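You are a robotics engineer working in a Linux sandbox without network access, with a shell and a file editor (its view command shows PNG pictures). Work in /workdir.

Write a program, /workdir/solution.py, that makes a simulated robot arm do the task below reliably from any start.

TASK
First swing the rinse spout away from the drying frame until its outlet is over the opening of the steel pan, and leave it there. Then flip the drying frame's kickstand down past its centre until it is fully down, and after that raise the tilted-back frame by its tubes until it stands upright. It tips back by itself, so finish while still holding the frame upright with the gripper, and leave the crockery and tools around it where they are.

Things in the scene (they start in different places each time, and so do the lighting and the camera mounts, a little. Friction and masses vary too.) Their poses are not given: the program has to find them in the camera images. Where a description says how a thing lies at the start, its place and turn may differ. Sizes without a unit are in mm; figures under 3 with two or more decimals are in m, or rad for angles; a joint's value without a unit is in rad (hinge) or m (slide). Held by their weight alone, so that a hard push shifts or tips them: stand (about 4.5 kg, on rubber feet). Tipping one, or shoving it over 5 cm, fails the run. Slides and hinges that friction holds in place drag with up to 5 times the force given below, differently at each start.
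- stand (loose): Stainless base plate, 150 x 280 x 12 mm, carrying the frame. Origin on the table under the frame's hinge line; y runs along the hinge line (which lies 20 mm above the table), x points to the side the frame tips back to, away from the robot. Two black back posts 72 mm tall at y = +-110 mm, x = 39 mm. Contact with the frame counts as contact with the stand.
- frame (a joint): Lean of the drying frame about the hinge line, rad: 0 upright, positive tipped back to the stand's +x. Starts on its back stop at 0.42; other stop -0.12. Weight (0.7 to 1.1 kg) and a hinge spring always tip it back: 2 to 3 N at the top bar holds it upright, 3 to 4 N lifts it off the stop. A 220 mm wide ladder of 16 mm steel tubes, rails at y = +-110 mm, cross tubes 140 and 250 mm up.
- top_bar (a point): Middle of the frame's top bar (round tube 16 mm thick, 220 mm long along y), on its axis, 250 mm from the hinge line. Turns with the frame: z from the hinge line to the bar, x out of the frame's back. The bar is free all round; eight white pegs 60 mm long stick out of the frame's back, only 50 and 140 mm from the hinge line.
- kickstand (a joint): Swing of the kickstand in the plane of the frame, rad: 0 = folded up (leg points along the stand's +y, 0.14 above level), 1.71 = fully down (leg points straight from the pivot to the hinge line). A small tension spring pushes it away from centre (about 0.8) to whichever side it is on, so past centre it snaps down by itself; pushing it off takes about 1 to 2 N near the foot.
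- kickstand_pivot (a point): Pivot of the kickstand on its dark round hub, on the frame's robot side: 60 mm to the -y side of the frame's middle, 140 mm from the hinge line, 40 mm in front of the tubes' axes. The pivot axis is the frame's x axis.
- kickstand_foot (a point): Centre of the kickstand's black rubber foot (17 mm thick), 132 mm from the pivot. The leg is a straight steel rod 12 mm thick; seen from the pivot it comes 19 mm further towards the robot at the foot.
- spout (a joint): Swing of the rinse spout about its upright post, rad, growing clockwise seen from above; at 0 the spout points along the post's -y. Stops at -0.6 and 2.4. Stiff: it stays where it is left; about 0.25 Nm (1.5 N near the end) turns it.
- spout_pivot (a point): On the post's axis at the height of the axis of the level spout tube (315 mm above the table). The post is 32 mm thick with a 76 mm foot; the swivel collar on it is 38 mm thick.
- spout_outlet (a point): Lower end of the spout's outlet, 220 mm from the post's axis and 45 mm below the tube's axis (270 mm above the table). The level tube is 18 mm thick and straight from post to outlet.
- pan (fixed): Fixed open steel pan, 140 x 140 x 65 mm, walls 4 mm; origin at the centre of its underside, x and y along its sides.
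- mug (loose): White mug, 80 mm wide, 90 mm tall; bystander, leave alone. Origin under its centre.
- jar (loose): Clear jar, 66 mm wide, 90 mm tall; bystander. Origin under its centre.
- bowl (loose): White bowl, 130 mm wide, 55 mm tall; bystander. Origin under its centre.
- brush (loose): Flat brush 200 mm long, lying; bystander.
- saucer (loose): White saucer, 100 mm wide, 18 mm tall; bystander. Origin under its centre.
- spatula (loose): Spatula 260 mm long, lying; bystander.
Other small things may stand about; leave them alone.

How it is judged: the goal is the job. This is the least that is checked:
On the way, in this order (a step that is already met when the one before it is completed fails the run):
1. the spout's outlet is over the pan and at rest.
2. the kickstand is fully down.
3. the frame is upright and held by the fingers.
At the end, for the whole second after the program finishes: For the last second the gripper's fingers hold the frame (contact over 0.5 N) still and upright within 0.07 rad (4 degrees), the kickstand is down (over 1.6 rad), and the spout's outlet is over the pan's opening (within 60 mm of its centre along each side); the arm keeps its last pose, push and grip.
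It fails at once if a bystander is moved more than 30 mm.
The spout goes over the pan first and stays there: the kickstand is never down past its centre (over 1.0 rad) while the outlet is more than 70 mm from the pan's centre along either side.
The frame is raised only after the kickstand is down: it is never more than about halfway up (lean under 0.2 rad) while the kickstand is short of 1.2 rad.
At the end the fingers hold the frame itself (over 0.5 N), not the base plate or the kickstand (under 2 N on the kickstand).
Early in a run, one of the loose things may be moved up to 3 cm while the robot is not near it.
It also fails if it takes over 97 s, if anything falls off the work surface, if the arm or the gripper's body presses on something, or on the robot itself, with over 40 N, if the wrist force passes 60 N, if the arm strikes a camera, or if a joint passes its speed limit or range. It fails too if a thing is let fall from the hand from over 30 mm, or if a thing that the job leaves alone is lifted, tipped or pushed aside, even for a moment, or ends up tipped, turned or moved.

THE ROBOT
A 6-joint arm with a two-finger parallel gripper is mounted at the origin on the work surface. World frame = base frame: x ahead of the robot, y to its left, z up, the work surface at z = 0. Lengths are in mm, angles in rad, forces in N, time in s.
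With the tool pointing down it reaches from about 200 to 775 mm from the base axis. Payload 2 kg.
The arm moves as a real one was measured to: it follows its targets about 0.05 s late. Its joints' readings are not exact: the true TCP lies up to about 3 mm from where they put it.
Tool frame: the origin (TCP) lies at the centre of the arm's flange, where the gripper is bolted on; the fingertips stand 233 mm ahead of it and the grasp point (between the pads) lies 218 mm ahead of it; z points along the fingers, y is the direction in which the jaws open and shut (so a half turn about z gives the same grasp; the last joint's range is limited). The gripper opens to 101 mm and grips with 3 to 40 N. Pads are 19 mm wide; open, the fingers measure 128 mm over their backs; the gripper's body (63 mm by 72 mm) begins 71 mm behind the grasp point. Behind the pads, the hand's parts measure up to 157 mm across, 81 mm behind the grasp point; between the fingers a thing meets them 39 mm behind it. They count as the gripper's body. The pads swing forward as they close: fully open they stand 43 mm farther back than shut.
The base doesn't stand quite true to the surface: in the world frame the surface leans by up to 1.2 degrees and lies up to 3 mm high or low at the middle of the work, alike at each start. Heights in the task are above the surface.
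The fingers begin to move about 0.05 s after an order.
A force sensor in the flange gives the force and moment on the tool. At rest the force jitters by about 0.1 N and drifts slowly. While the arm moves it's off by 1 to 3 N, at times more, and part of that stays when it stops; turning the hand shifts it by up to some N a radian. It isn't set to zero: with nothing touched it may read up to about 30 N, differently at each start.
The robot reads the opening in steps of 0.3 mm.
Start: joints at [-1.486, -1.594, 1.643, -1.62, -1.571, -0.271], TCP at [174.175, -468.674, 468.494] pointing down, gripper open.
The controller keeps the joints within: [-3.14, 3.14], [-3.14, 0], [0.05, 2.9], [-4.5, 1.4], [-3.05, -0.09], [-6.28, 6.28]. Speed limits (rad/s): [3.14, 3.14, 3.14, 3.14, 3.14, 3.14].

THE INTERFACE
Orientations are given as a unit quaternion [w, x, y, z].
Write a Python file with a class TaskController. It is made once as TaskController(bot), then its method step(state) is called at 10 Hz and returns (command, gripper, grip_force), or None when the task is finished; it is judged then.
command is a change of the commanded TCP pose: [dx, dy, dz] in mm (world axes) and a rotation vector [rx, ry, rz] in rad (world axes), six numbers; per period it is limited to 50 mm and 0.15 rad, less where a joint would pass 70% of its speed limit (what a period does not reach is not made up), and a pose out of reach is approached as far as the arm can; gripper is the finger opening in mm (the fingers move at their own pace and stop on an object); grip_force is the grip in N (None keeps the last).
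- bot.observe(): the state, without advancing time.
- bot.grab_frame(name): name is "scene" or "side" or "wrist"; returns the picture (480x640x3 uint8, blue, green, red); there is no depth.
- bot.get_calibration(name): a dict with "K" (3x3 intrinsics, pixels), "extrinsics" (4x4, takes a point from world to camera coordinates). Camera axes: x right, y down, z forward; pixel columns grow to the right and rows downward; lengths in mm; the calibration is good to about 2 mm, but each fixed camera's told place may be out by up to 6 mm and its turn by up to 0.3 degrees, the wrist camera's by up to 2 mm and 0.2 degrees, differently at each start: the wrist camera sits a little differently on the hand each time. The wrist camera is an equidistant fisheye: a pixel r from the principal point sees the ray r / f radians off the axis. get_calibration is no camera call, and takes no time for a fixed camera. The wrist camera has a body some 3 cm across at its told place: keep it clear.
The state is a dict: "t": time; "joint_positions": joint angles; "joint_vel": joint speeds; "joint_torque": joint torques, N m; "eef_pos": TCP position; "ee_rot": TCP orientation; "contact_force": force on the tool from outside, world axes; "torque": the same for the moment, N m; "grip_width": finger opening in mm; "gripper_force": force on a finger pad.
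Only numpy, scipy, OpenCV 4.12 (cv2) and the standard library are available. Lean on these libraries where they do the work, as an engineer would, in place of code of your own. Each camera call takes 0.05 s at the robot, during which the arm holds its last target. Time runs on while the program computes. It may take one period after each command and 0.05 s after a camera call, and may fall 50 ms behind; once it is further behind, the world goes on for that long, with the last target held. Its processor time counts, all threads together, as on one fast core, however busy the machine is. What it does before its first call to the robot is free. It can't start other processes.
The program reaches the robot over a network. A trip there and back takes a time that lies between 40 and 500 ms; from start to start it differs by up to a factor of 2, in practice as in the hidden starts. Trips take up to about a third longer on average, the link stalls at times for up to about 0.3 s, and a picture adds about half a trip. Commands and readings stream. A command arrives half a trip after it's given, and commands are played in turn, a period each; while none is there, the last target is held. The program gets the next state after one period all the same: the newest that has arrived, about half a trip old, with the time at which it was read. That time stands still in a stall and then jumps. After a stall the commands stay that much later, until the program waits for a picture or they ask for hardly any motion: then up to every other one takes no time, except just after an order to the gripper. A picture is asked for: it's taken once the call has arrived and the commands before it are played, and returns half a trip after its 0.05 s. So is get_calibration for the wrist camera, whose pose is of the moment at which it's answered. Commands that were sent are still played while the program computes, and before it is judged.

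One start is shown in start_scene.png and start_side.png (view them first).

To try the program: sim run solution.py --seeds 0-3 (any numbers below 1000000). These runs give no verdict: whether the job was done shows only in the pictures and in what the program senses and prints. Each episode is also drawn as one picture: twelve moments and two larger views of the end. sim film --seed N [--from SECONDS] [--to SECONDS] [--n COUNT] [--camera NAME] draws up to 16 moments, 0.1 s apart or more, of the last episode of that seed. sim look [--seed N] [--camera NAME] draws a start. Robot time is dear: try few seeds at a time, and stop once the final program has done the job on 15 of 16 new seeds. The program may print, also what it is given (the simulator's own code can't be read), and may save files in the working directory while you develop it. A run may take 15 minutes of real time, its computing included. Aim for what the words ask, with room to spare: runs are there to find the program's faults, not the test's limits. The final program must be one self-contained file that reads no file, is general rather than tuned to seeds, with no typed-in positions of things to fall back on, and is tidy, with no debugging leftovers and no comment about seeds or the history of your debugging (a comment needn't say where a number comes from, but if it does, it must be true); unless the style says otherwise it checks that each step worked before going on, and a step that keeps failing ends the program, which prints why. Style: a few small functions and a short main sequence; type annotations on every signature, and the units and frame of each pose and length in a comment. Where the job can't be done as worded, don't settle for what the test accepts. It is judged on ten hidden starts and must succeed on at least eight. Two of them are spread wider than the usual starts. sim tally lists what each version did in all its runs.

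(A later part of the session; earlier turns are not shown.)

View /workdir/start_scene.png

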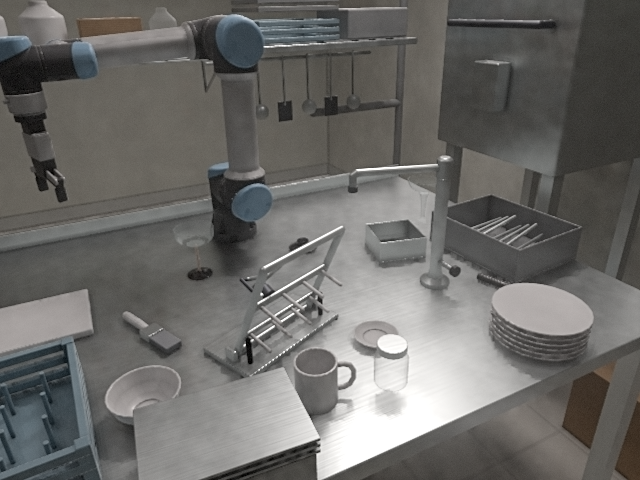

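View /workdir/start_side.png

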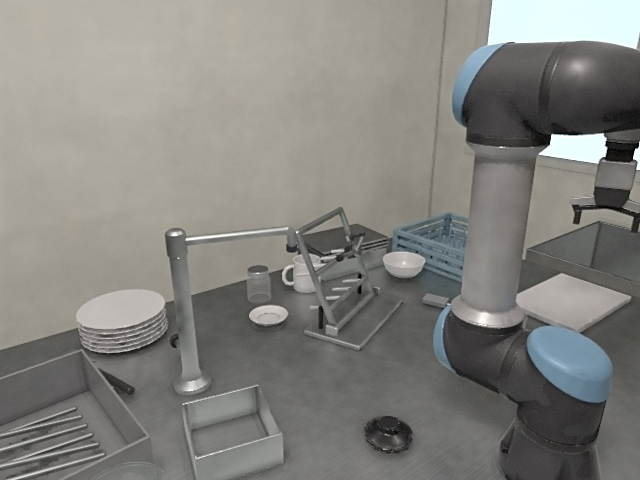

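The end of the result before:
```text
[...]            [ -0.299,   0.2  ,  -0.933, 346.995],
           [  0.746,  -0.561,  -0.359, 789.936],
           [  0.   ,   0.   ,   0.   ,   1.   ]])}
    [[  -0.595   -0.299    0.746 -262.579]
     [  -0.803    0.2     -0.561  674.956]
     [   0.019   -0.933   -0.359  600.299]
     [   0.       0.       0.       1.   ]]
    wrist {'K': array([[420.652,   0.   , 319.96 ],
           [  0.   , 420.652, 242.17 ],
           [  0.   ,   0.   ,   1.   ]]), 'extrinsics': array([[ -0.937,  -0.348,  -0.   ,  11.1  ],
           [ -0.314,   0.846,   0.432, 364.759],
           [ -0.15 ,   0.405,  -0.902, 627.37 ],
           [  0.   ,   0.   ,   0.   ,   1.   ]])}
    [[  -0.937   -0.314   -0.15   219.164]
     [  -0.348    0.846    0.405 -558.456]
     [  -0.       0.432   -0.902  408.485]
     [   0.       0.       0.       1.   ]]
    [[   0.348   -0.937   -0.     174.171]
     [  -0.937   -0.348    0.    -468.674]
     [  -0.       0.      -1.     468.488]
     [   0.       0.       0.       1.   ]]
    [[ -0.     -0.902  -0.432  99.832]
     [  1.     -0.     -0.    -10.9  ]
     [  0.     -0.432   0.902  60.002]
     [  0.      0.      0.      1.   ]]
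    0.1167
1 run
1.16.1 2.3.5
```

```bash
cd /workdir; cat > dev/collect.py <<'E'
import numpy as np, pickle, time, os
from scipy.spatial.transform import Rotation as R
def tool(az,tilt):
    return R.from_euler("z",az)*R.from_euler("y",-tilt)*R.from_euler("x",np.pi)
class TaskController:
    def __init__(s,bot):
        s.bot=bot; s.g=s.main(); s.views=[]
    def step(s,st):
        s.st=st
        return next(s.g,None)
    def move(s,p,r):
        d=p-s.p; w=(r*s.r.inv()).as_rotvec()
        n=int(np.ceil(1.5*max(np.linalg.norm(d)/40,np.linalg.norm(w)/.12,1)))
        u=np.linspace(0,1,n+1);u=np.diff(u*u*(3-2*u))
        for k in u: yield np.r_[d*k,w*k],101,None
        s.p,s.r=p,r
        for k in range(3): yield np.zeros(6),101,None
    def grab(s,n):
        im=s.bot.grab_frame(n);c=s.bot.get_calibration(n);s.views.append((n,im,c))
        o=s.bot.observe();print(n,o["t"],(o["eef_pos"]-s.p).round(2),o["joint_positions"].round(2),o["contact_force"].round(1))
    def main(s):
        s.p=s.st["eef_pos"].copy();s.r=R.from_quat(s.st["ee_rot"],scalar_first=True)
        s.grab("scene");s.grab("side")
        for az,r,z,t in [(-.75,400,660,.5),(-.3,390,680,.5),(.1,390,680,.5),(.5,370,680,.45)]:
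            yield from s.move(np.array([r*np.cos(az),r*np.sin(az),z]),tool(az,t))
            s.grab("wrist")
        pickle.dump(s.views,open(f"data/s{time.time_ns()}.pkl","wb"))
E
sim run dev/collect.py --seeds 0-3; ls data
```

```text
seed 0: ran (8.87 s)
  peaks (forces smoothed over 0.04 s; joint_speed as a share of its limit): {'wrist_N': 3.66, 'joint_speed': 0.32}
  printed:
    scene 0.2667 [ 0.   -0.    0.01] [-1.49 -1.59  1.64 -1.62 -1.57 -0.27] [ 2.7  4.5 -7.9]
    side 0.6667 [ 0.   -0.    0.01] [-1.49 -1.59  1.64 -1.62 -1.57 -0.27] [ 2.5  4.9 -7.8]
    wrist 2.7917 [ 0.   -0.    0.01] [-1.14 -1.89  1.53 -1.69 -1.39 -0.35] [  0.4   4.6 -10.5]
    wrist 4.3917 [0.   0.   0.01] [-0.7  -1.89  1.48 -1.63 -1.38 -0.36] [-1.3  3.1 -9.9]
    wrist 5.925 [ 0.01 -0.    0.01] [-0.3  -1.89  1.48 -1.63 -1.38 -0.36] [ -2.    2.  -10.4]
    wrist 7.4583 [-0.    0.    0.01] [ 0.08 -1.93  1.48 -1.54 -1.39 -0.39] [-3.3  0.5 -9.7]
seed 1: ran (8.02 s)
  peaks (forces smoothed over 0.04 s; joint_speed as a share of its limit): {'wrist_N': 3.18, 'joint_speed': 0.32}
  printed:
    scene 0.2 [ 0.   -0.   -0.01] [-1.49 -1.59  1.64 -1.62 -1.57 -0.27] [ 0.4 -5.  -2.3]
    side 0.4917 [-0.    0.    0.01] [-1.49 -1.59  1.64 -1.62 -1.57 -0.27] [ 0.5 -5.3 -2.3]
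    wrist 2.4417 [-0. -0. -0.] [-1.14 -1.89  1.53 -1.69 -1.39 -0.35] [ 0.2 -2.  -0.9]
    wrist 3.9167 [ 0. -0. -0.] [-0.7  -1.89  1.48 -1.63 -1.38 -0.36] [ 0.8 -0.9 -0.9]
    wrist 5.275 [ 0. -0. -0.] [-0.3  -1.89  1.48 -1.63 -1.38 -0.36] [ 0.7 -1.1  0.2]
    wrist 6.6417 [ 0.  0. -0.] [ 0.08 -1.93  1.48 -1.54 -1.39 -0.39] [-1.  -0.2 -1. ]
seed 2: ran (7.79 s)
  peaks (forces smoothed over 0.04 s; joint_speed as a share of its limit): {'wrist_N': 2.64, 'joint_speed': 0.32}
  printed:
    scene 0.175 [0. 0. 0.] [-1.49 -1.59  1.64 -1.62 -1.57 -0.27] [-0.2 -1.9 -6.7]
    side 0.4417 [0. 0. 0.] [-1.49 -1.59  1.64 -1.62 -1.57 -0.27] [ 0.  -1.7 -6.9]
    wrist 2.3417 [-0.  0.  0.] [-1.14 -1.89  1.53 -1.69 -1.39 -0.35] [-0.4 -1.  -6.8]
    wrist 3.7583 [-0.  0. -0.] [-0.7  -1.89  1.48 -1.63 -1.38 -0.36] [-0.3 -1.2 -6.3]
    wrist 5.1 [-0. -0.  0.] [-0.3  -1.89  1.48 -1.63 -1.38 -0.36] [-0.1 -0.7 -6.5]
    wrist 6.425 [-0.    0.    0.01] [ 0.08 -1.93  1.48 -1.54 -1.39 -0.39] [-0.8 -0.5 -6.6]
seed 3: ran (9.39 s)
  peaks (forces smoothed over 0.04 s; joint_speed as a share of its limit): {'wrist_N': 3.75, 'joint_speed': 0.32}
  printed:
    scene 0.3083 [-0.01 -0.   -0.  ] [-1.49 -1.59  1.64 -1.62 -1.57 -0.27] [2.5 0.5 0.8]
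    side 0.75 [-0.01 -0.   -0.  ] [-1.49 -1.59  1.64 -1.62 -1.57 -0.27] [2.3 0.3 0.7]
    wrist 2.975 [-0. -0. -0.] [-1.14 -1.89  1.53 -1.69 -1.39 -0.35] [ 1.4 -0.6 -0.7]
    wrist 4.675 [-0.  0.  0.] [-0.7  -1.89  1.48 -1.63 -1.38 -0.36] [ 0.5 -0.2  0.4]
    wrist 6.3 [-0. -0.  0.] [-0.3  -1.89  1.48 -1.63 -1.38 -0.36] [ 1.4 -0.5  0.1]
    wrist 7.9667 [-0. -0. -0.] [ 0.08 -1.93  1.48 -1.54 -1.39 -0.39] [ 0.8 -0.6 -0.3]
seed 0 drawn, picture: /workdir/pics/film_5_0.png
seed 1 drawn, picture: /workdir/pics/film_5_1.png
seed 2 drawn, picture: /workdir/pics/film_5_2.png
seed 3 drawn, picture: /workdir/pics/film_5_3.png
4 run
s1799219685883078606.pkl
s1799219685947259652.pkl
s1799219687413494730.pkl
s1799219687445875414.pkl
```

```bash
cd /workdir; python3 -c "
import cv2,numpy as np,pickle,glob
rows=[]
for f in sorted(glob.glob('data/s*.pkl')):
    v=pickle.load(open(f,'rb')); rows.append(np.hstack([x[1] for x in v[3:]]))
cv2.imwrite('a.png',np.vstack(rows[:2]));cv2.imwrite('b.png',np.vstack(rows[2:]))
"
```

View /workdir/a.png

View /workdir/b.png

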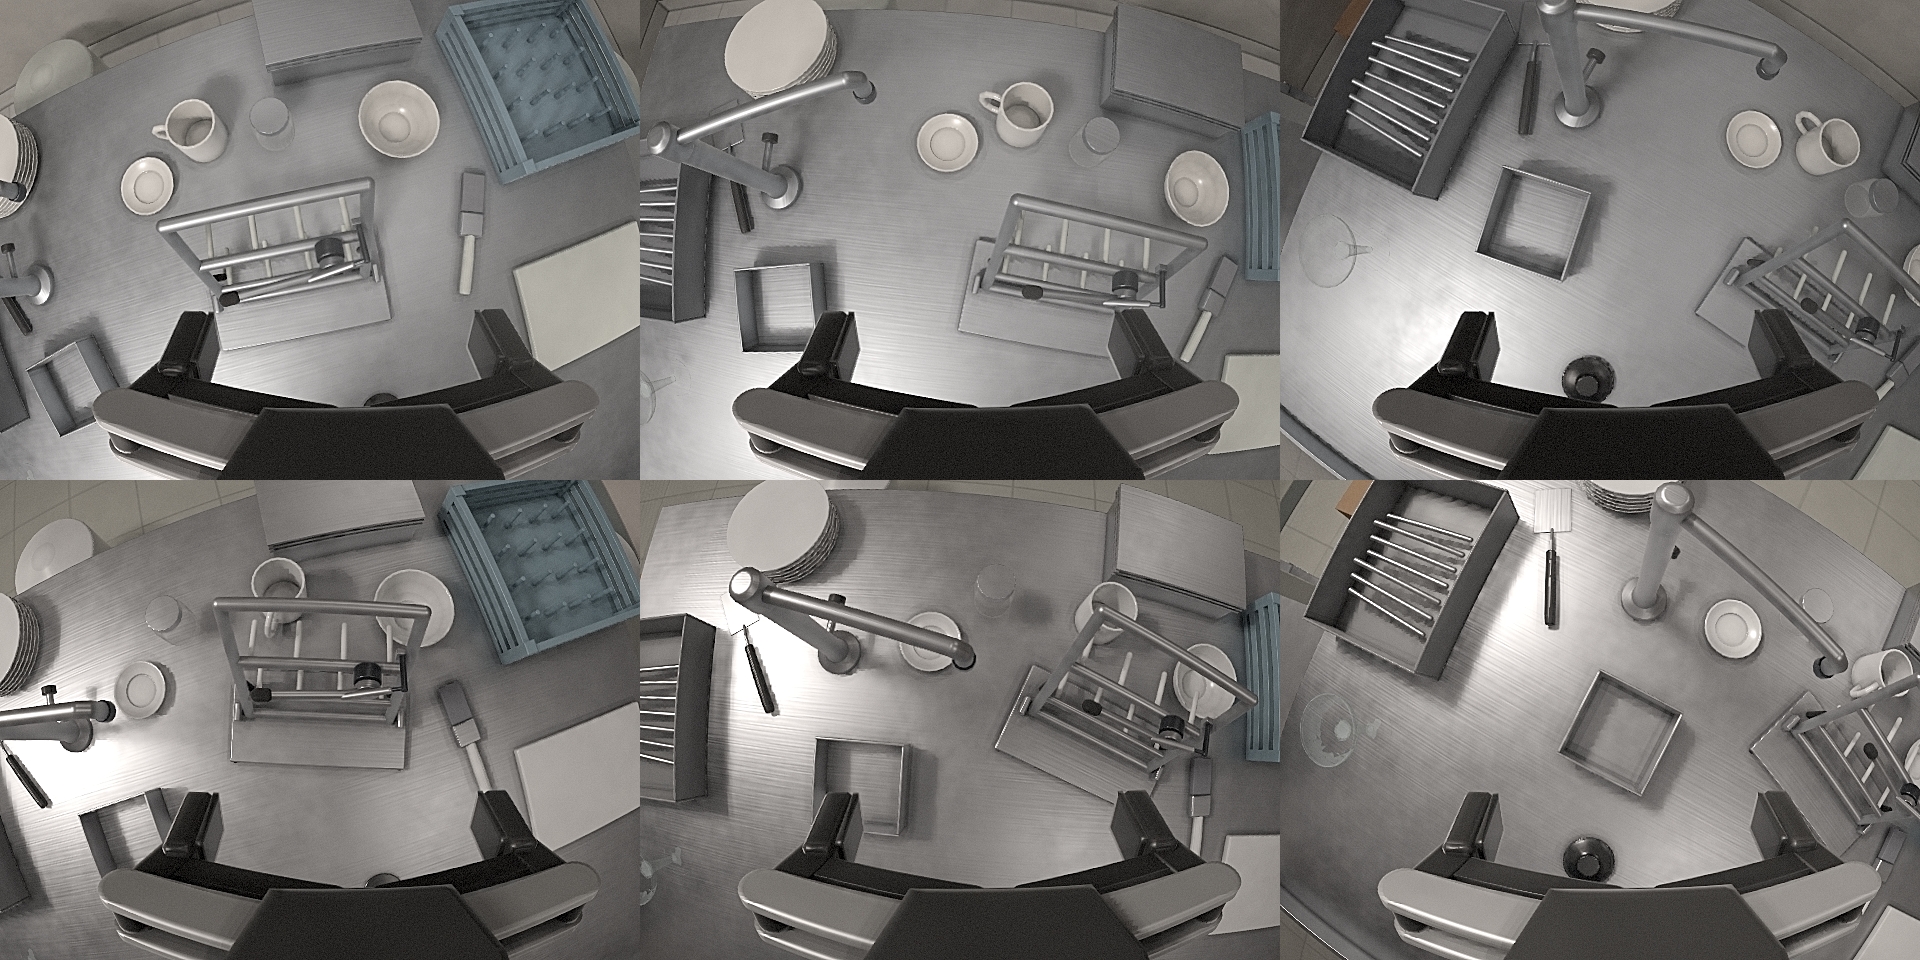

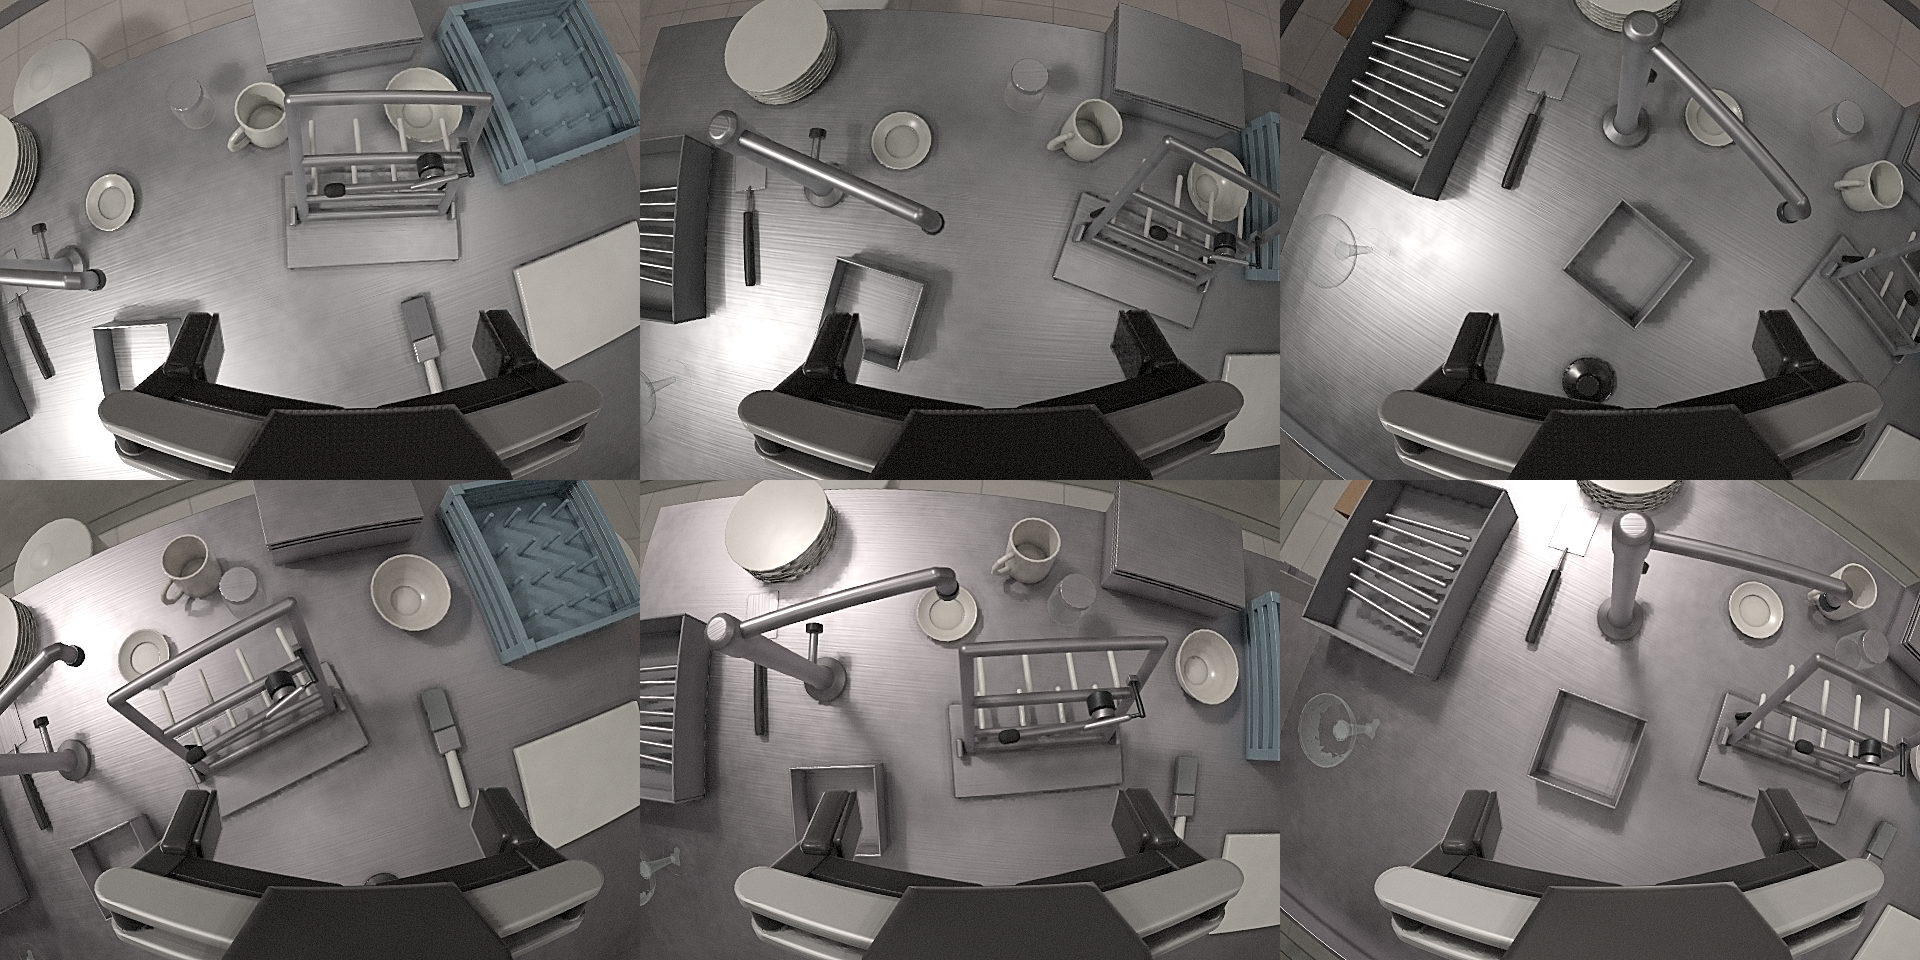

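```bash
cd /workdir; python3 -c "
import cv2,numpy as np,pickle,glob
V=[pickle.load(open(f,'rb')) for f in sorted(glob.glob('data/s*.pkl'))]
def z(im,x,y): return cv2.resize(im[y:y+220,x:x+300],None,fx=3,fy=3,interpolation=cv2.INTER_CUBIC)
cv2.imwrite('a.png',np.vstack([np.hstack([z(V[1][3][1],170,90),z(V[0][2][1],0,30)]),np.hstack([z(V[3][4][1],270,120),z(V[3][4][1],40,50)])]))
"
```

View /workdir/a.png

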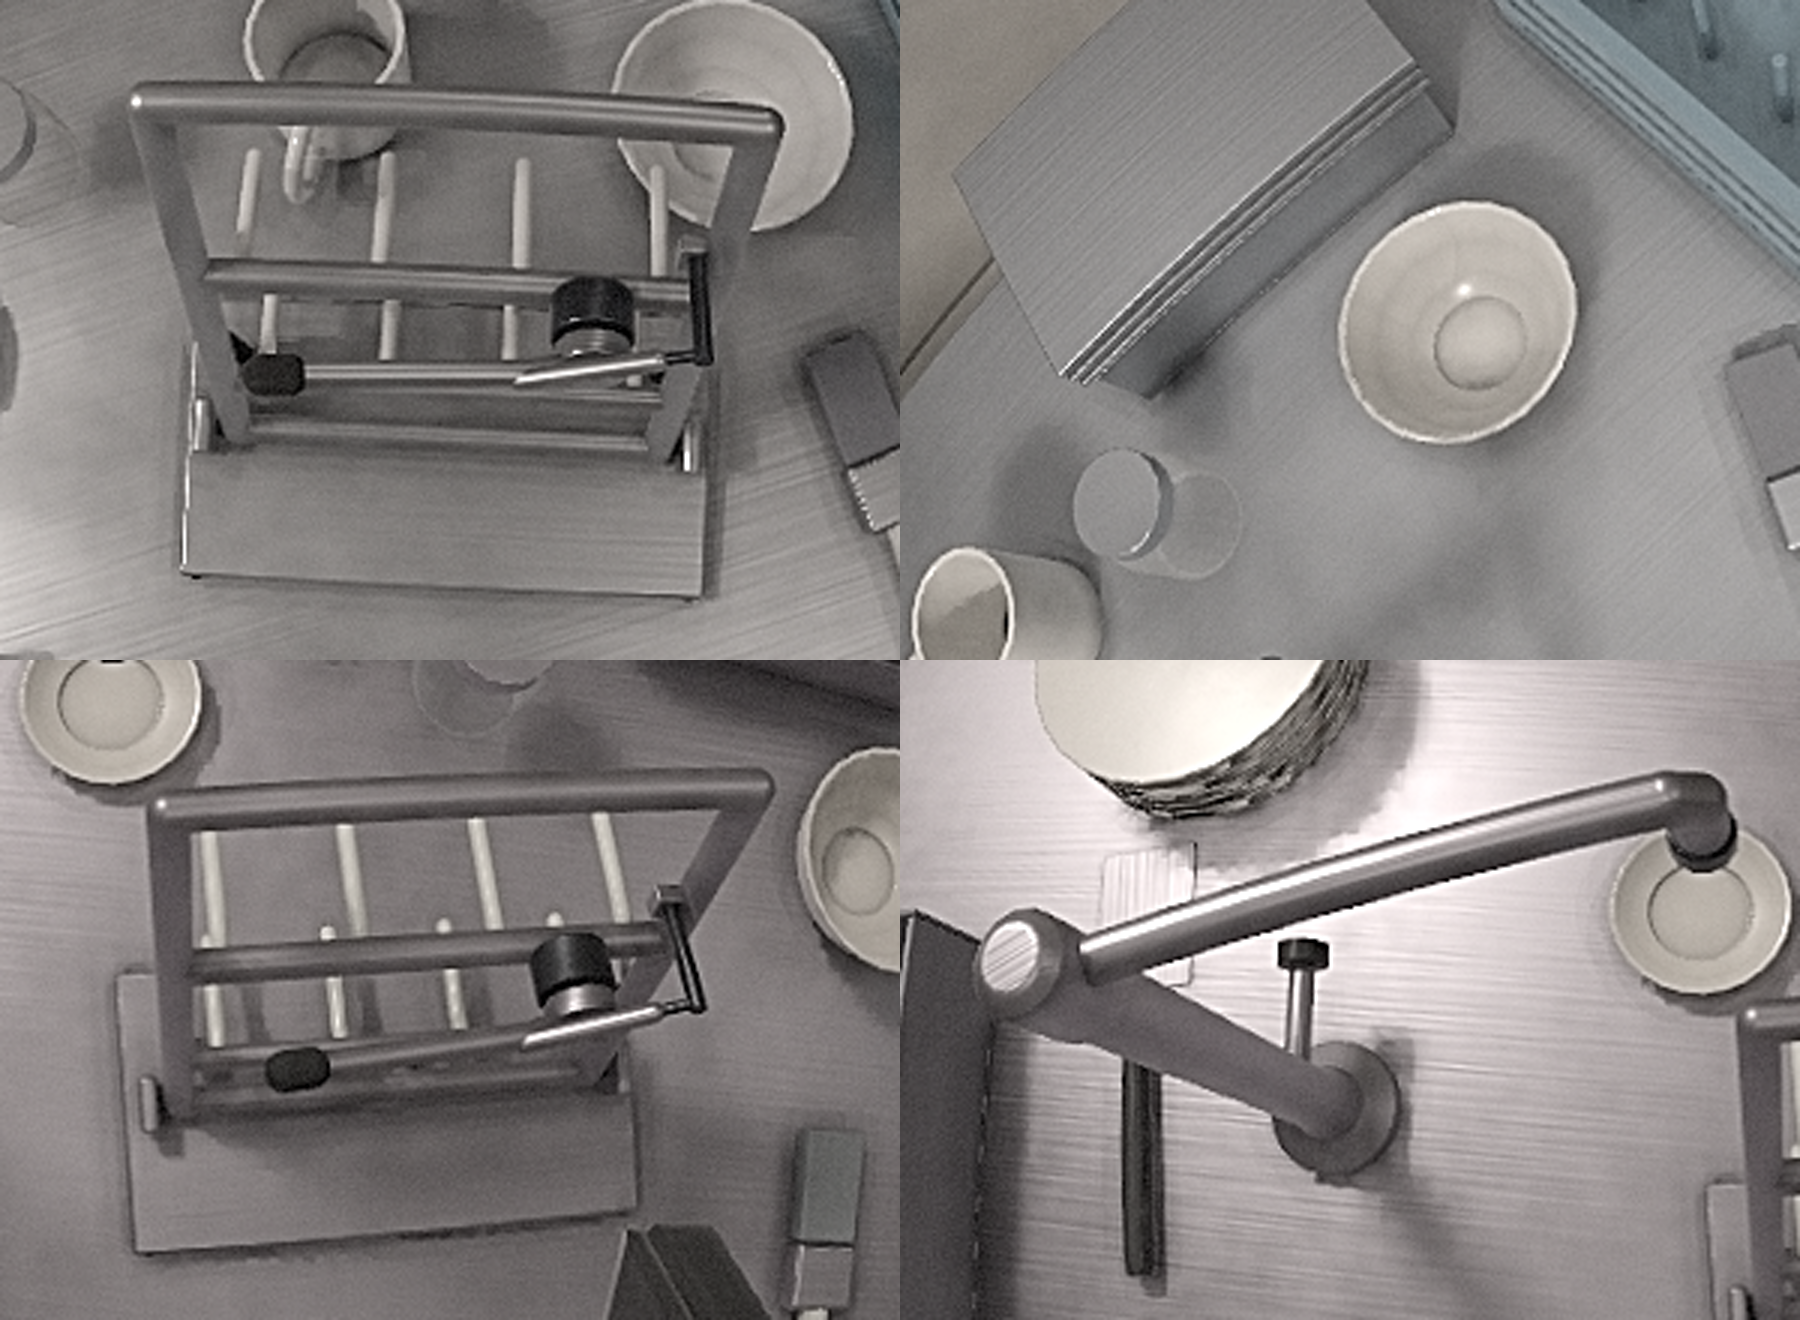

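```bash
cd /workdir; cat > dev/vis.py <<'E'
from __future__ import annotations
import cv2, numpy as np
from scipy.optimize import minimize
from scipy.spatial.transform import Rotation
Array=np.ndarray
Tube=tuple
BLURS=(4.0,2.0,0.8)
HAND_MASK=[(0,385,640,480),(130,300,235,385),(465,300,570,385)]
class View:
    def __init__(self,image,calibration,wrist):
        self.image=image
        self.K=np.float32(calibration["K"]); self.extrinsics=np.float32(calibration["extrinsics"]); self.wrist=wrist
        grey=cv2.GaussianBlur(np.log(cv2.cvtColor(image,cv2.COLOR_BGR2GRAY).astype(np.float32)+20),(0,0),0.9)
        gx,gy=(cv2.Sobel(grey,cv2.CV_32F,*o,scale=1/8) for o in ((1,0),(0,1)))
        field=np.dstack([gx*gx-gy*gy,2*gx*gy])/(gx*gx+gy*gy+0.025**2)[...,None]
        if wrist:
            for l,t,r,b in HAND_MASK: field[t:b,l:r]=0
        self.fields={b:cv2.GaussianBlur(field,(0,0),b)-cv2.GaussianBlur(field,(0,0),4*b+4) for b in BLURS}
    def pixels(self,p):
        x,y,z=p
        if self.wrist:
            r=np.sqrt(x*x+y*y)+1e-6; s=np.arctan2(r,z)/r
        else: s=1/np.maximum(z,1)
        return self.K[0,0]*x*s+self.K[0,2],self.K[1,1]*y*s+self.K[1,2]
def sample(tubes,spacing):
    rows=[]
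    for a,b,r in tubes:
        a,b=np.array(a,float),np.array(b,float);L=np.linalg.norm(b-a);n=max(1,round(L/spacing))
        rows+=[[*(a+(b-a)*(k+.5)/n),*((b-a)/L),r] for k in range(n)]
    m=np.float32(rows).T
    return m[:3],m[3:6],m[6]
def rot(poses): return Rotation.from_euler("ZYX",poses[...,3:6])
def outline(view,model,poses):
    pts,dirs,rad=model
    R=view.extrinsics[:3,:3]@np.float32(rot(poses).as_matrix())
    t=np.float32(poses[:,:3])@view.extrinsics[:3,:3].T+view.extrinsics[:3,3]
    p=(R@pts+t[...,None]).swapaxes(0,1); d=(R@dirs).swapaxes(0,1)
    s=np.cross(d,p,axis=0); s*=rad/(np.linalg.norm(s,axis=0)+1e-6)
    return view.pixels(p+s),view.pixels(p-s),view.pixels(p+s+d)
def score(views,model,poses,blur):
    total=np.zeros(len(poses))
    for v in views:
        one,two,ahead=outline(v,model,poses)
        tx,ty=ahead[0]-one[0],ahead[1]-one[1]
        f=sum(cv2.remap(v.fields[blur],*e,cv2.INTER_LINEAR) for e in (one,two))
        total+=((f[...,0]*(ty*ty-tx*tx)-f[...,1]*2*tx*ty)/(tx*tx+ty*ty+1e-3)).mean(1)/2
    return total/len(views)
def grid(xs,ys,yaws):
    return np.stack(np.meshgrid(xs,ys,[0],yaws,[0],[0]),-1).reshape(-1,6)
SCALE=np.array([4,4,4,.03,.015,.015])
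def refine(views,model,pose,blur,free):
    basis=np.diag(SCALE)[list(free)]
    def cost(u):
        p=pose+u@basis
        return -score(views,model,p[None],blur)[0]+0.002*((p[2]/6)**2+(p[4]/.015)**2+(p[5]/.015)**2)
    n=len(free)
    r=minimize(cost,np.zeros(n),method="Nelder-Mead",options=dict(initial_simplex=np.vstack([np.zeros(n),np.eye(n)]),xatol=.05,fatol=1e-3))
    return pose+r.x@basis,-r.fun
def locate(views,tubes,poses,verbose=False):
    coarse,fine=sample(tubes,45),sample(tubes,10)
    sc=np.concatenate([score(views,coarse,c,BLURS[0]) for c in np.array_split(poses,len(poses)//2000+1)])
    c=[]
    for _ in range(5):
        best=poses[sc.argmax()]; s0=sc.max()
        sc[(np.linalg.norm(poses[:,:2]-best[:2],axis=1)<25)&(abs(poses[:,3]-best[3])<.25)]=-1
        c.append(refine(views,fine,best,BLURS[1],(0,1,3)))
        if verbose: print("   ",best[[0,1,3]].round(2),round(s0,3),c[-1][0][[0,1,3]].round(2),round(c[-1][1],3))
    pose=max(c,key=lambda x:x[1])[0]
    w=[v for v in views if v.wrist]
    for b in BLURS[1:]: pose,s=refine(w,fine,pose,b,range(6))
    return pose,s
def fp(p,lean=.42): return Rotation.from_euler("y",lean).apply(p)+[0,0,20]
def frame(lean=.42):
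    t=[((0,-110,250),(0,110,250)),((0,-100,140),(0,100,140)),((0,110,20),(0,110,250)),((0,-110,20),(0,-110,250))]
    return [(fp(a,lean),fp(b,lean),8) for a,b in t]
STAND=frame()
SPOUT=[((0,0,20),(0,0,290),16),((20,0,315),(210,0,315),9),((220,0,310),(220,0,275),10)]
cs=[(68,68),(-68,68),(-68,-68),(68,-68)]
PAN=[((*a,65),(*b,65),2) for a,b in zip(cs,cs[1:]+cs[:1])]
def draw(v,im,tubes,pose,col,k=1):
    o=outline(v,sample(tubes,6),pose[None])
    for e in o[:2]:
        for x,y in zip(e[0][0],e[1][0]): cv2.circle(im,(int((x+.5)*k),int((y+.5)*k)),1 if k>1 else 0,col,-1)
E
cat > dev/t1.py <<'E'
import sys;sys.path.insert(0,'dev')
from vis import *
import pickle,glob,time
np.set_printoptions(precision=3,suppress=True)
cv2.setNumThreads(1)
out=[]
for f in sorted(glob.glob('data/s*.pkl')):
    d=pickle.load(open(f,'rb'));del d[2]
    V=[View(im,c,n=="wrist") for n,im,c in d]
    res=[]
    for name,t,g in [("stand",STAND,grid(np.arange(330,720,12),np.arange(-450,150,12),np.arange(-1.1,.8,.1))),("spout",SPOUT,grid(np.arange(380,800,12),np.arange(50,550,12),np.arange(-2.5,-.6,.1))),("pan",PAN,grid(np.arange(200,650,12),np.arange(0,550,12),np.arange(0,1.57,.13)))]:
        t0=time.process_time();p,s=locate(V,t,g,True);print(name,len(g),p,round(s,3),round(time.process_time()-t0,2));res.append((t,p))
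    row=[]
    for v in V[2:]:
        im=v.image.copy()
        for t,p in res: draw(v,im,t,p,(0,0,255))
        row.append(im)
    out.append(np.hstack(row))
cv2.imwrite('a.png',np.vstack(out))
E
OPENBLAS_NUM_THREADS=1 python3 dev/t1.py
```

View /workdir/a.png

```text
    [462.  -90.   -0.1] 0.184 [461.5  -90.66  -0.1 ] 0.183
    [438.  -66.   -0.3] 0.121 [461.53 -90.43  -0.11] 0.183
    [426. -78.   0.] 0.105 [424.36 -63.85  -0.11] 0.101
    [414.  -54.   -0.2] 0.1 [424.37 -63.89  -0.1 ] 0.101
    [ 474.  -114.    -0.1] 0.098 [ 473.95 -102.41   -0.12] 0.115
stand 31350 [461.901 -92.057   0.211  -0.104  -0.001  -0.008] 0.232 0.57
    [596.  386.   -1.3] 0.149 [598.45 382.45  -1.25] 0.196
    [572.  398.   -1.2] 0.117 [574.04 405.14  -1.24] 0.112
    [620.  362.   -1.3] 0.115 [620.85 361.67  -1.32] 0.113
    [608.  410.   -1.4] 0.11 [607.37 412.72  -1.33] 0.103
    [596.  350.   -1.1] 0.099 [590.58 349.14  -1.06] 0.102
spout 27930 [601.953 384.75   -3.25   -1.247  -0.007   0.008] 0.213 0.45
    [404.   336.     0.13] 0.165 [401.14 343.62   0.18] 0.211
    [416.   312.     0.26] 0.116 [405.67 322.08   0.18] 0.142
    [464.     0.     1.56] 0.104 [464.89   3.1    1.55] 0.09
    [464.   0.   0.] 0.103 [465.02   3.03  -0.02] 0.091
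    [404.   324.     1.56] 0.102 [401.2  343.44   1.76] 0.211
pan 22724 [400.54  345.788  -6.287   1.758  -0.001  -0.   ] 0.314 0.39
    [ 522.  -150.    -0.4] 0.172 [ 529.7  -149.29   -0.35] 0.186
    [ 534.  -174.    -0.3] 0.117 [ 541.32 -161.75   -0.36] 0.125
    [ 510.  -126.    -0.5] 0.104 [ 529.9  -149.22   -0.35] 0.186
    [ 546.  -138.    -0.6] 0.097 [ 529.8  -149.08   -0.35] 0.186
    [ 534.  -114.    -0.7] 0.08 [ 525.58 -161.82   -0.35] 0.142
stand 31350 [ 530.906 -150.245    0.741   -0.346   -0.003   -0.003] 0.23 0.6
    [632.  278.   -1.8] 0.175 [634.48 280.94  -1.81] 0.195
    [608.  302.   -1.6] 0.124 [608.52 302.13  -1.57] 0.147
    [656. 254.  -2.] 0.115 [658.52 259.27  -2.03] 0.103
    [632.  278.   -1.5] 0.112 [635.51 281.4   -1.55] 0.127
    [644.  278.   -2.1] 0.111 [636.06 281.74  -2.04] 0.141
spout 27930 [636.058 279.825  -1.729  -1.787   0.003   0.012] 0.293 0.43
    [428. 204.   0.] 0.175 [423.98 210.4    0.02] 0.235
    [428.   204.     1.56] 0.174 [423.85 210.13   1.59] 0.235
    [416.   168.     1.56] 0.099 [423.3  171.78   1.59] 0.112
    [416. 168.   0.] 0.098 [423.35 171.56   0.02] 0.112
    [608.    24.     0.91] 0.084 [597.    28.61   0.95] 0.065
pan 22724 [423.473 211.089  -5.886   1.6    -0.001   0.009] 0.267 0.38
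    [ 534.  -234.    -0.3] 0.148 [ 537.5  -240.03   -0.27] 0.126
    [ 546. -234.    0.] 0.105 [ 541.98 -237.38   -0.09] 0.098
    [ 522.  -210.    -0.4] 0.1 [ 534.16 -230.75   -0.19] 0.13
    [ 510.  -222.    -0.1] 0.085 [ 534.2  -230.96   -0.19] 0.13
    [ 498.  -198.    -0.1] 0.083 [ 497.4  -199.42   -0.15] 0.073
stand 31350 [ 533.835 -231.445    1.79    -0.177    0.007    0.007] 0.087 0.59
    [608.  302.   -1.9] 0.183 [608.42 300.08  -1.89] 0.21
    [608.  302.   -2.2] 0.142 [608.71 299.81  -2.14] 0.165
    [584.  314.   -1.8] 0.129 [581.53 309.56  -1.76] 0.116
    [608.  302.   -2.5] 0.117 [609.27 300.31  -2.46] 0.143
    [596.  266.   -1.9] 0.115 [598.1  269.06  -1.89] 0.132
spout 27930 [610.186 299.37   -1.618  -1.895  -0.009   0.005] 0.252 0.47
    [416.  192.    1.3] 0.174 [415.28 192.9    1.37] 0.202
    [440.  180.    1.3] 0.091 [438.21 187.94   1.35] 0.107
    [416.   168.     1.56] 0.088 [411.13 168.53   1.41] 0.072
    [416. 168.   0.] 0.088 [411.12 168.3   -0.16] 0.072
    [584.   480.     1.43] 0.079 [586.64 486.49   1.46] 0.067
pan 22724 [415.097 192.408  -3.493   1.383   0.002   0.   ] 0.275 0.42
    [522.  -66.    0.2] 0.19 [518.61 -61.5    0.17] 0.211
    [510.  -42.    0.1] 0.145 [515.58 -45.64   0.17] 0.139
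    [534.  -90.    0.3] 0.116 [518.7  -61.63   0.17] 0.211
    [ 606.  -126.     0.1] 0.088 [ 607.02 -126.07    0.1 ] 0.077
    [474.  -42.    0.2] 0.085 [473.64 -42.2    0.18] 0.068
stand 31350 [520.147 -61.934   0.528   0.169  -0.005  -0.005] 0.31 0.58
    [584.  302.   -1.3] 0.157 [585.55 297.83  -1.25] 0.231
    [560.  314.   -1.2] 0.112 [558.38 311.41  -1.2 ] 0.119
    [572.  266.   -1.1] 0.107 [578.9  266.74  -1.07] 0.102
    [596.  326.   -1.4] 0.107 [594.75 328.    -1.43] 0.124
    [608.  278.   -1.3] 0.101 [611.15 274.71  -1.35] 0.098
spout 27930 [588.31  298.125  -1.931  -1.239  -0.006   0.01 ] 0.354 0.47
    [380.   240.     0.13] 0.19 [380.91 242.05   0.15] 0.216
    [380.   240.     1.56] 0.134 [380.85 242.05   1.72] 0.216
    [596.     0.     0.26] 0.129 [595.88  -1.9    0.16] 0.105
    [500.    24.     0.26] 0.126 [494.65  43.09   0.12] 0.14
    [392.   216.     0.26] 0.096 [380.72 242.06   0.15] 0.216
pan 22724 [381.006 242.246  -5.109   1.723   0.003   0.001] 0.253 0.41
```

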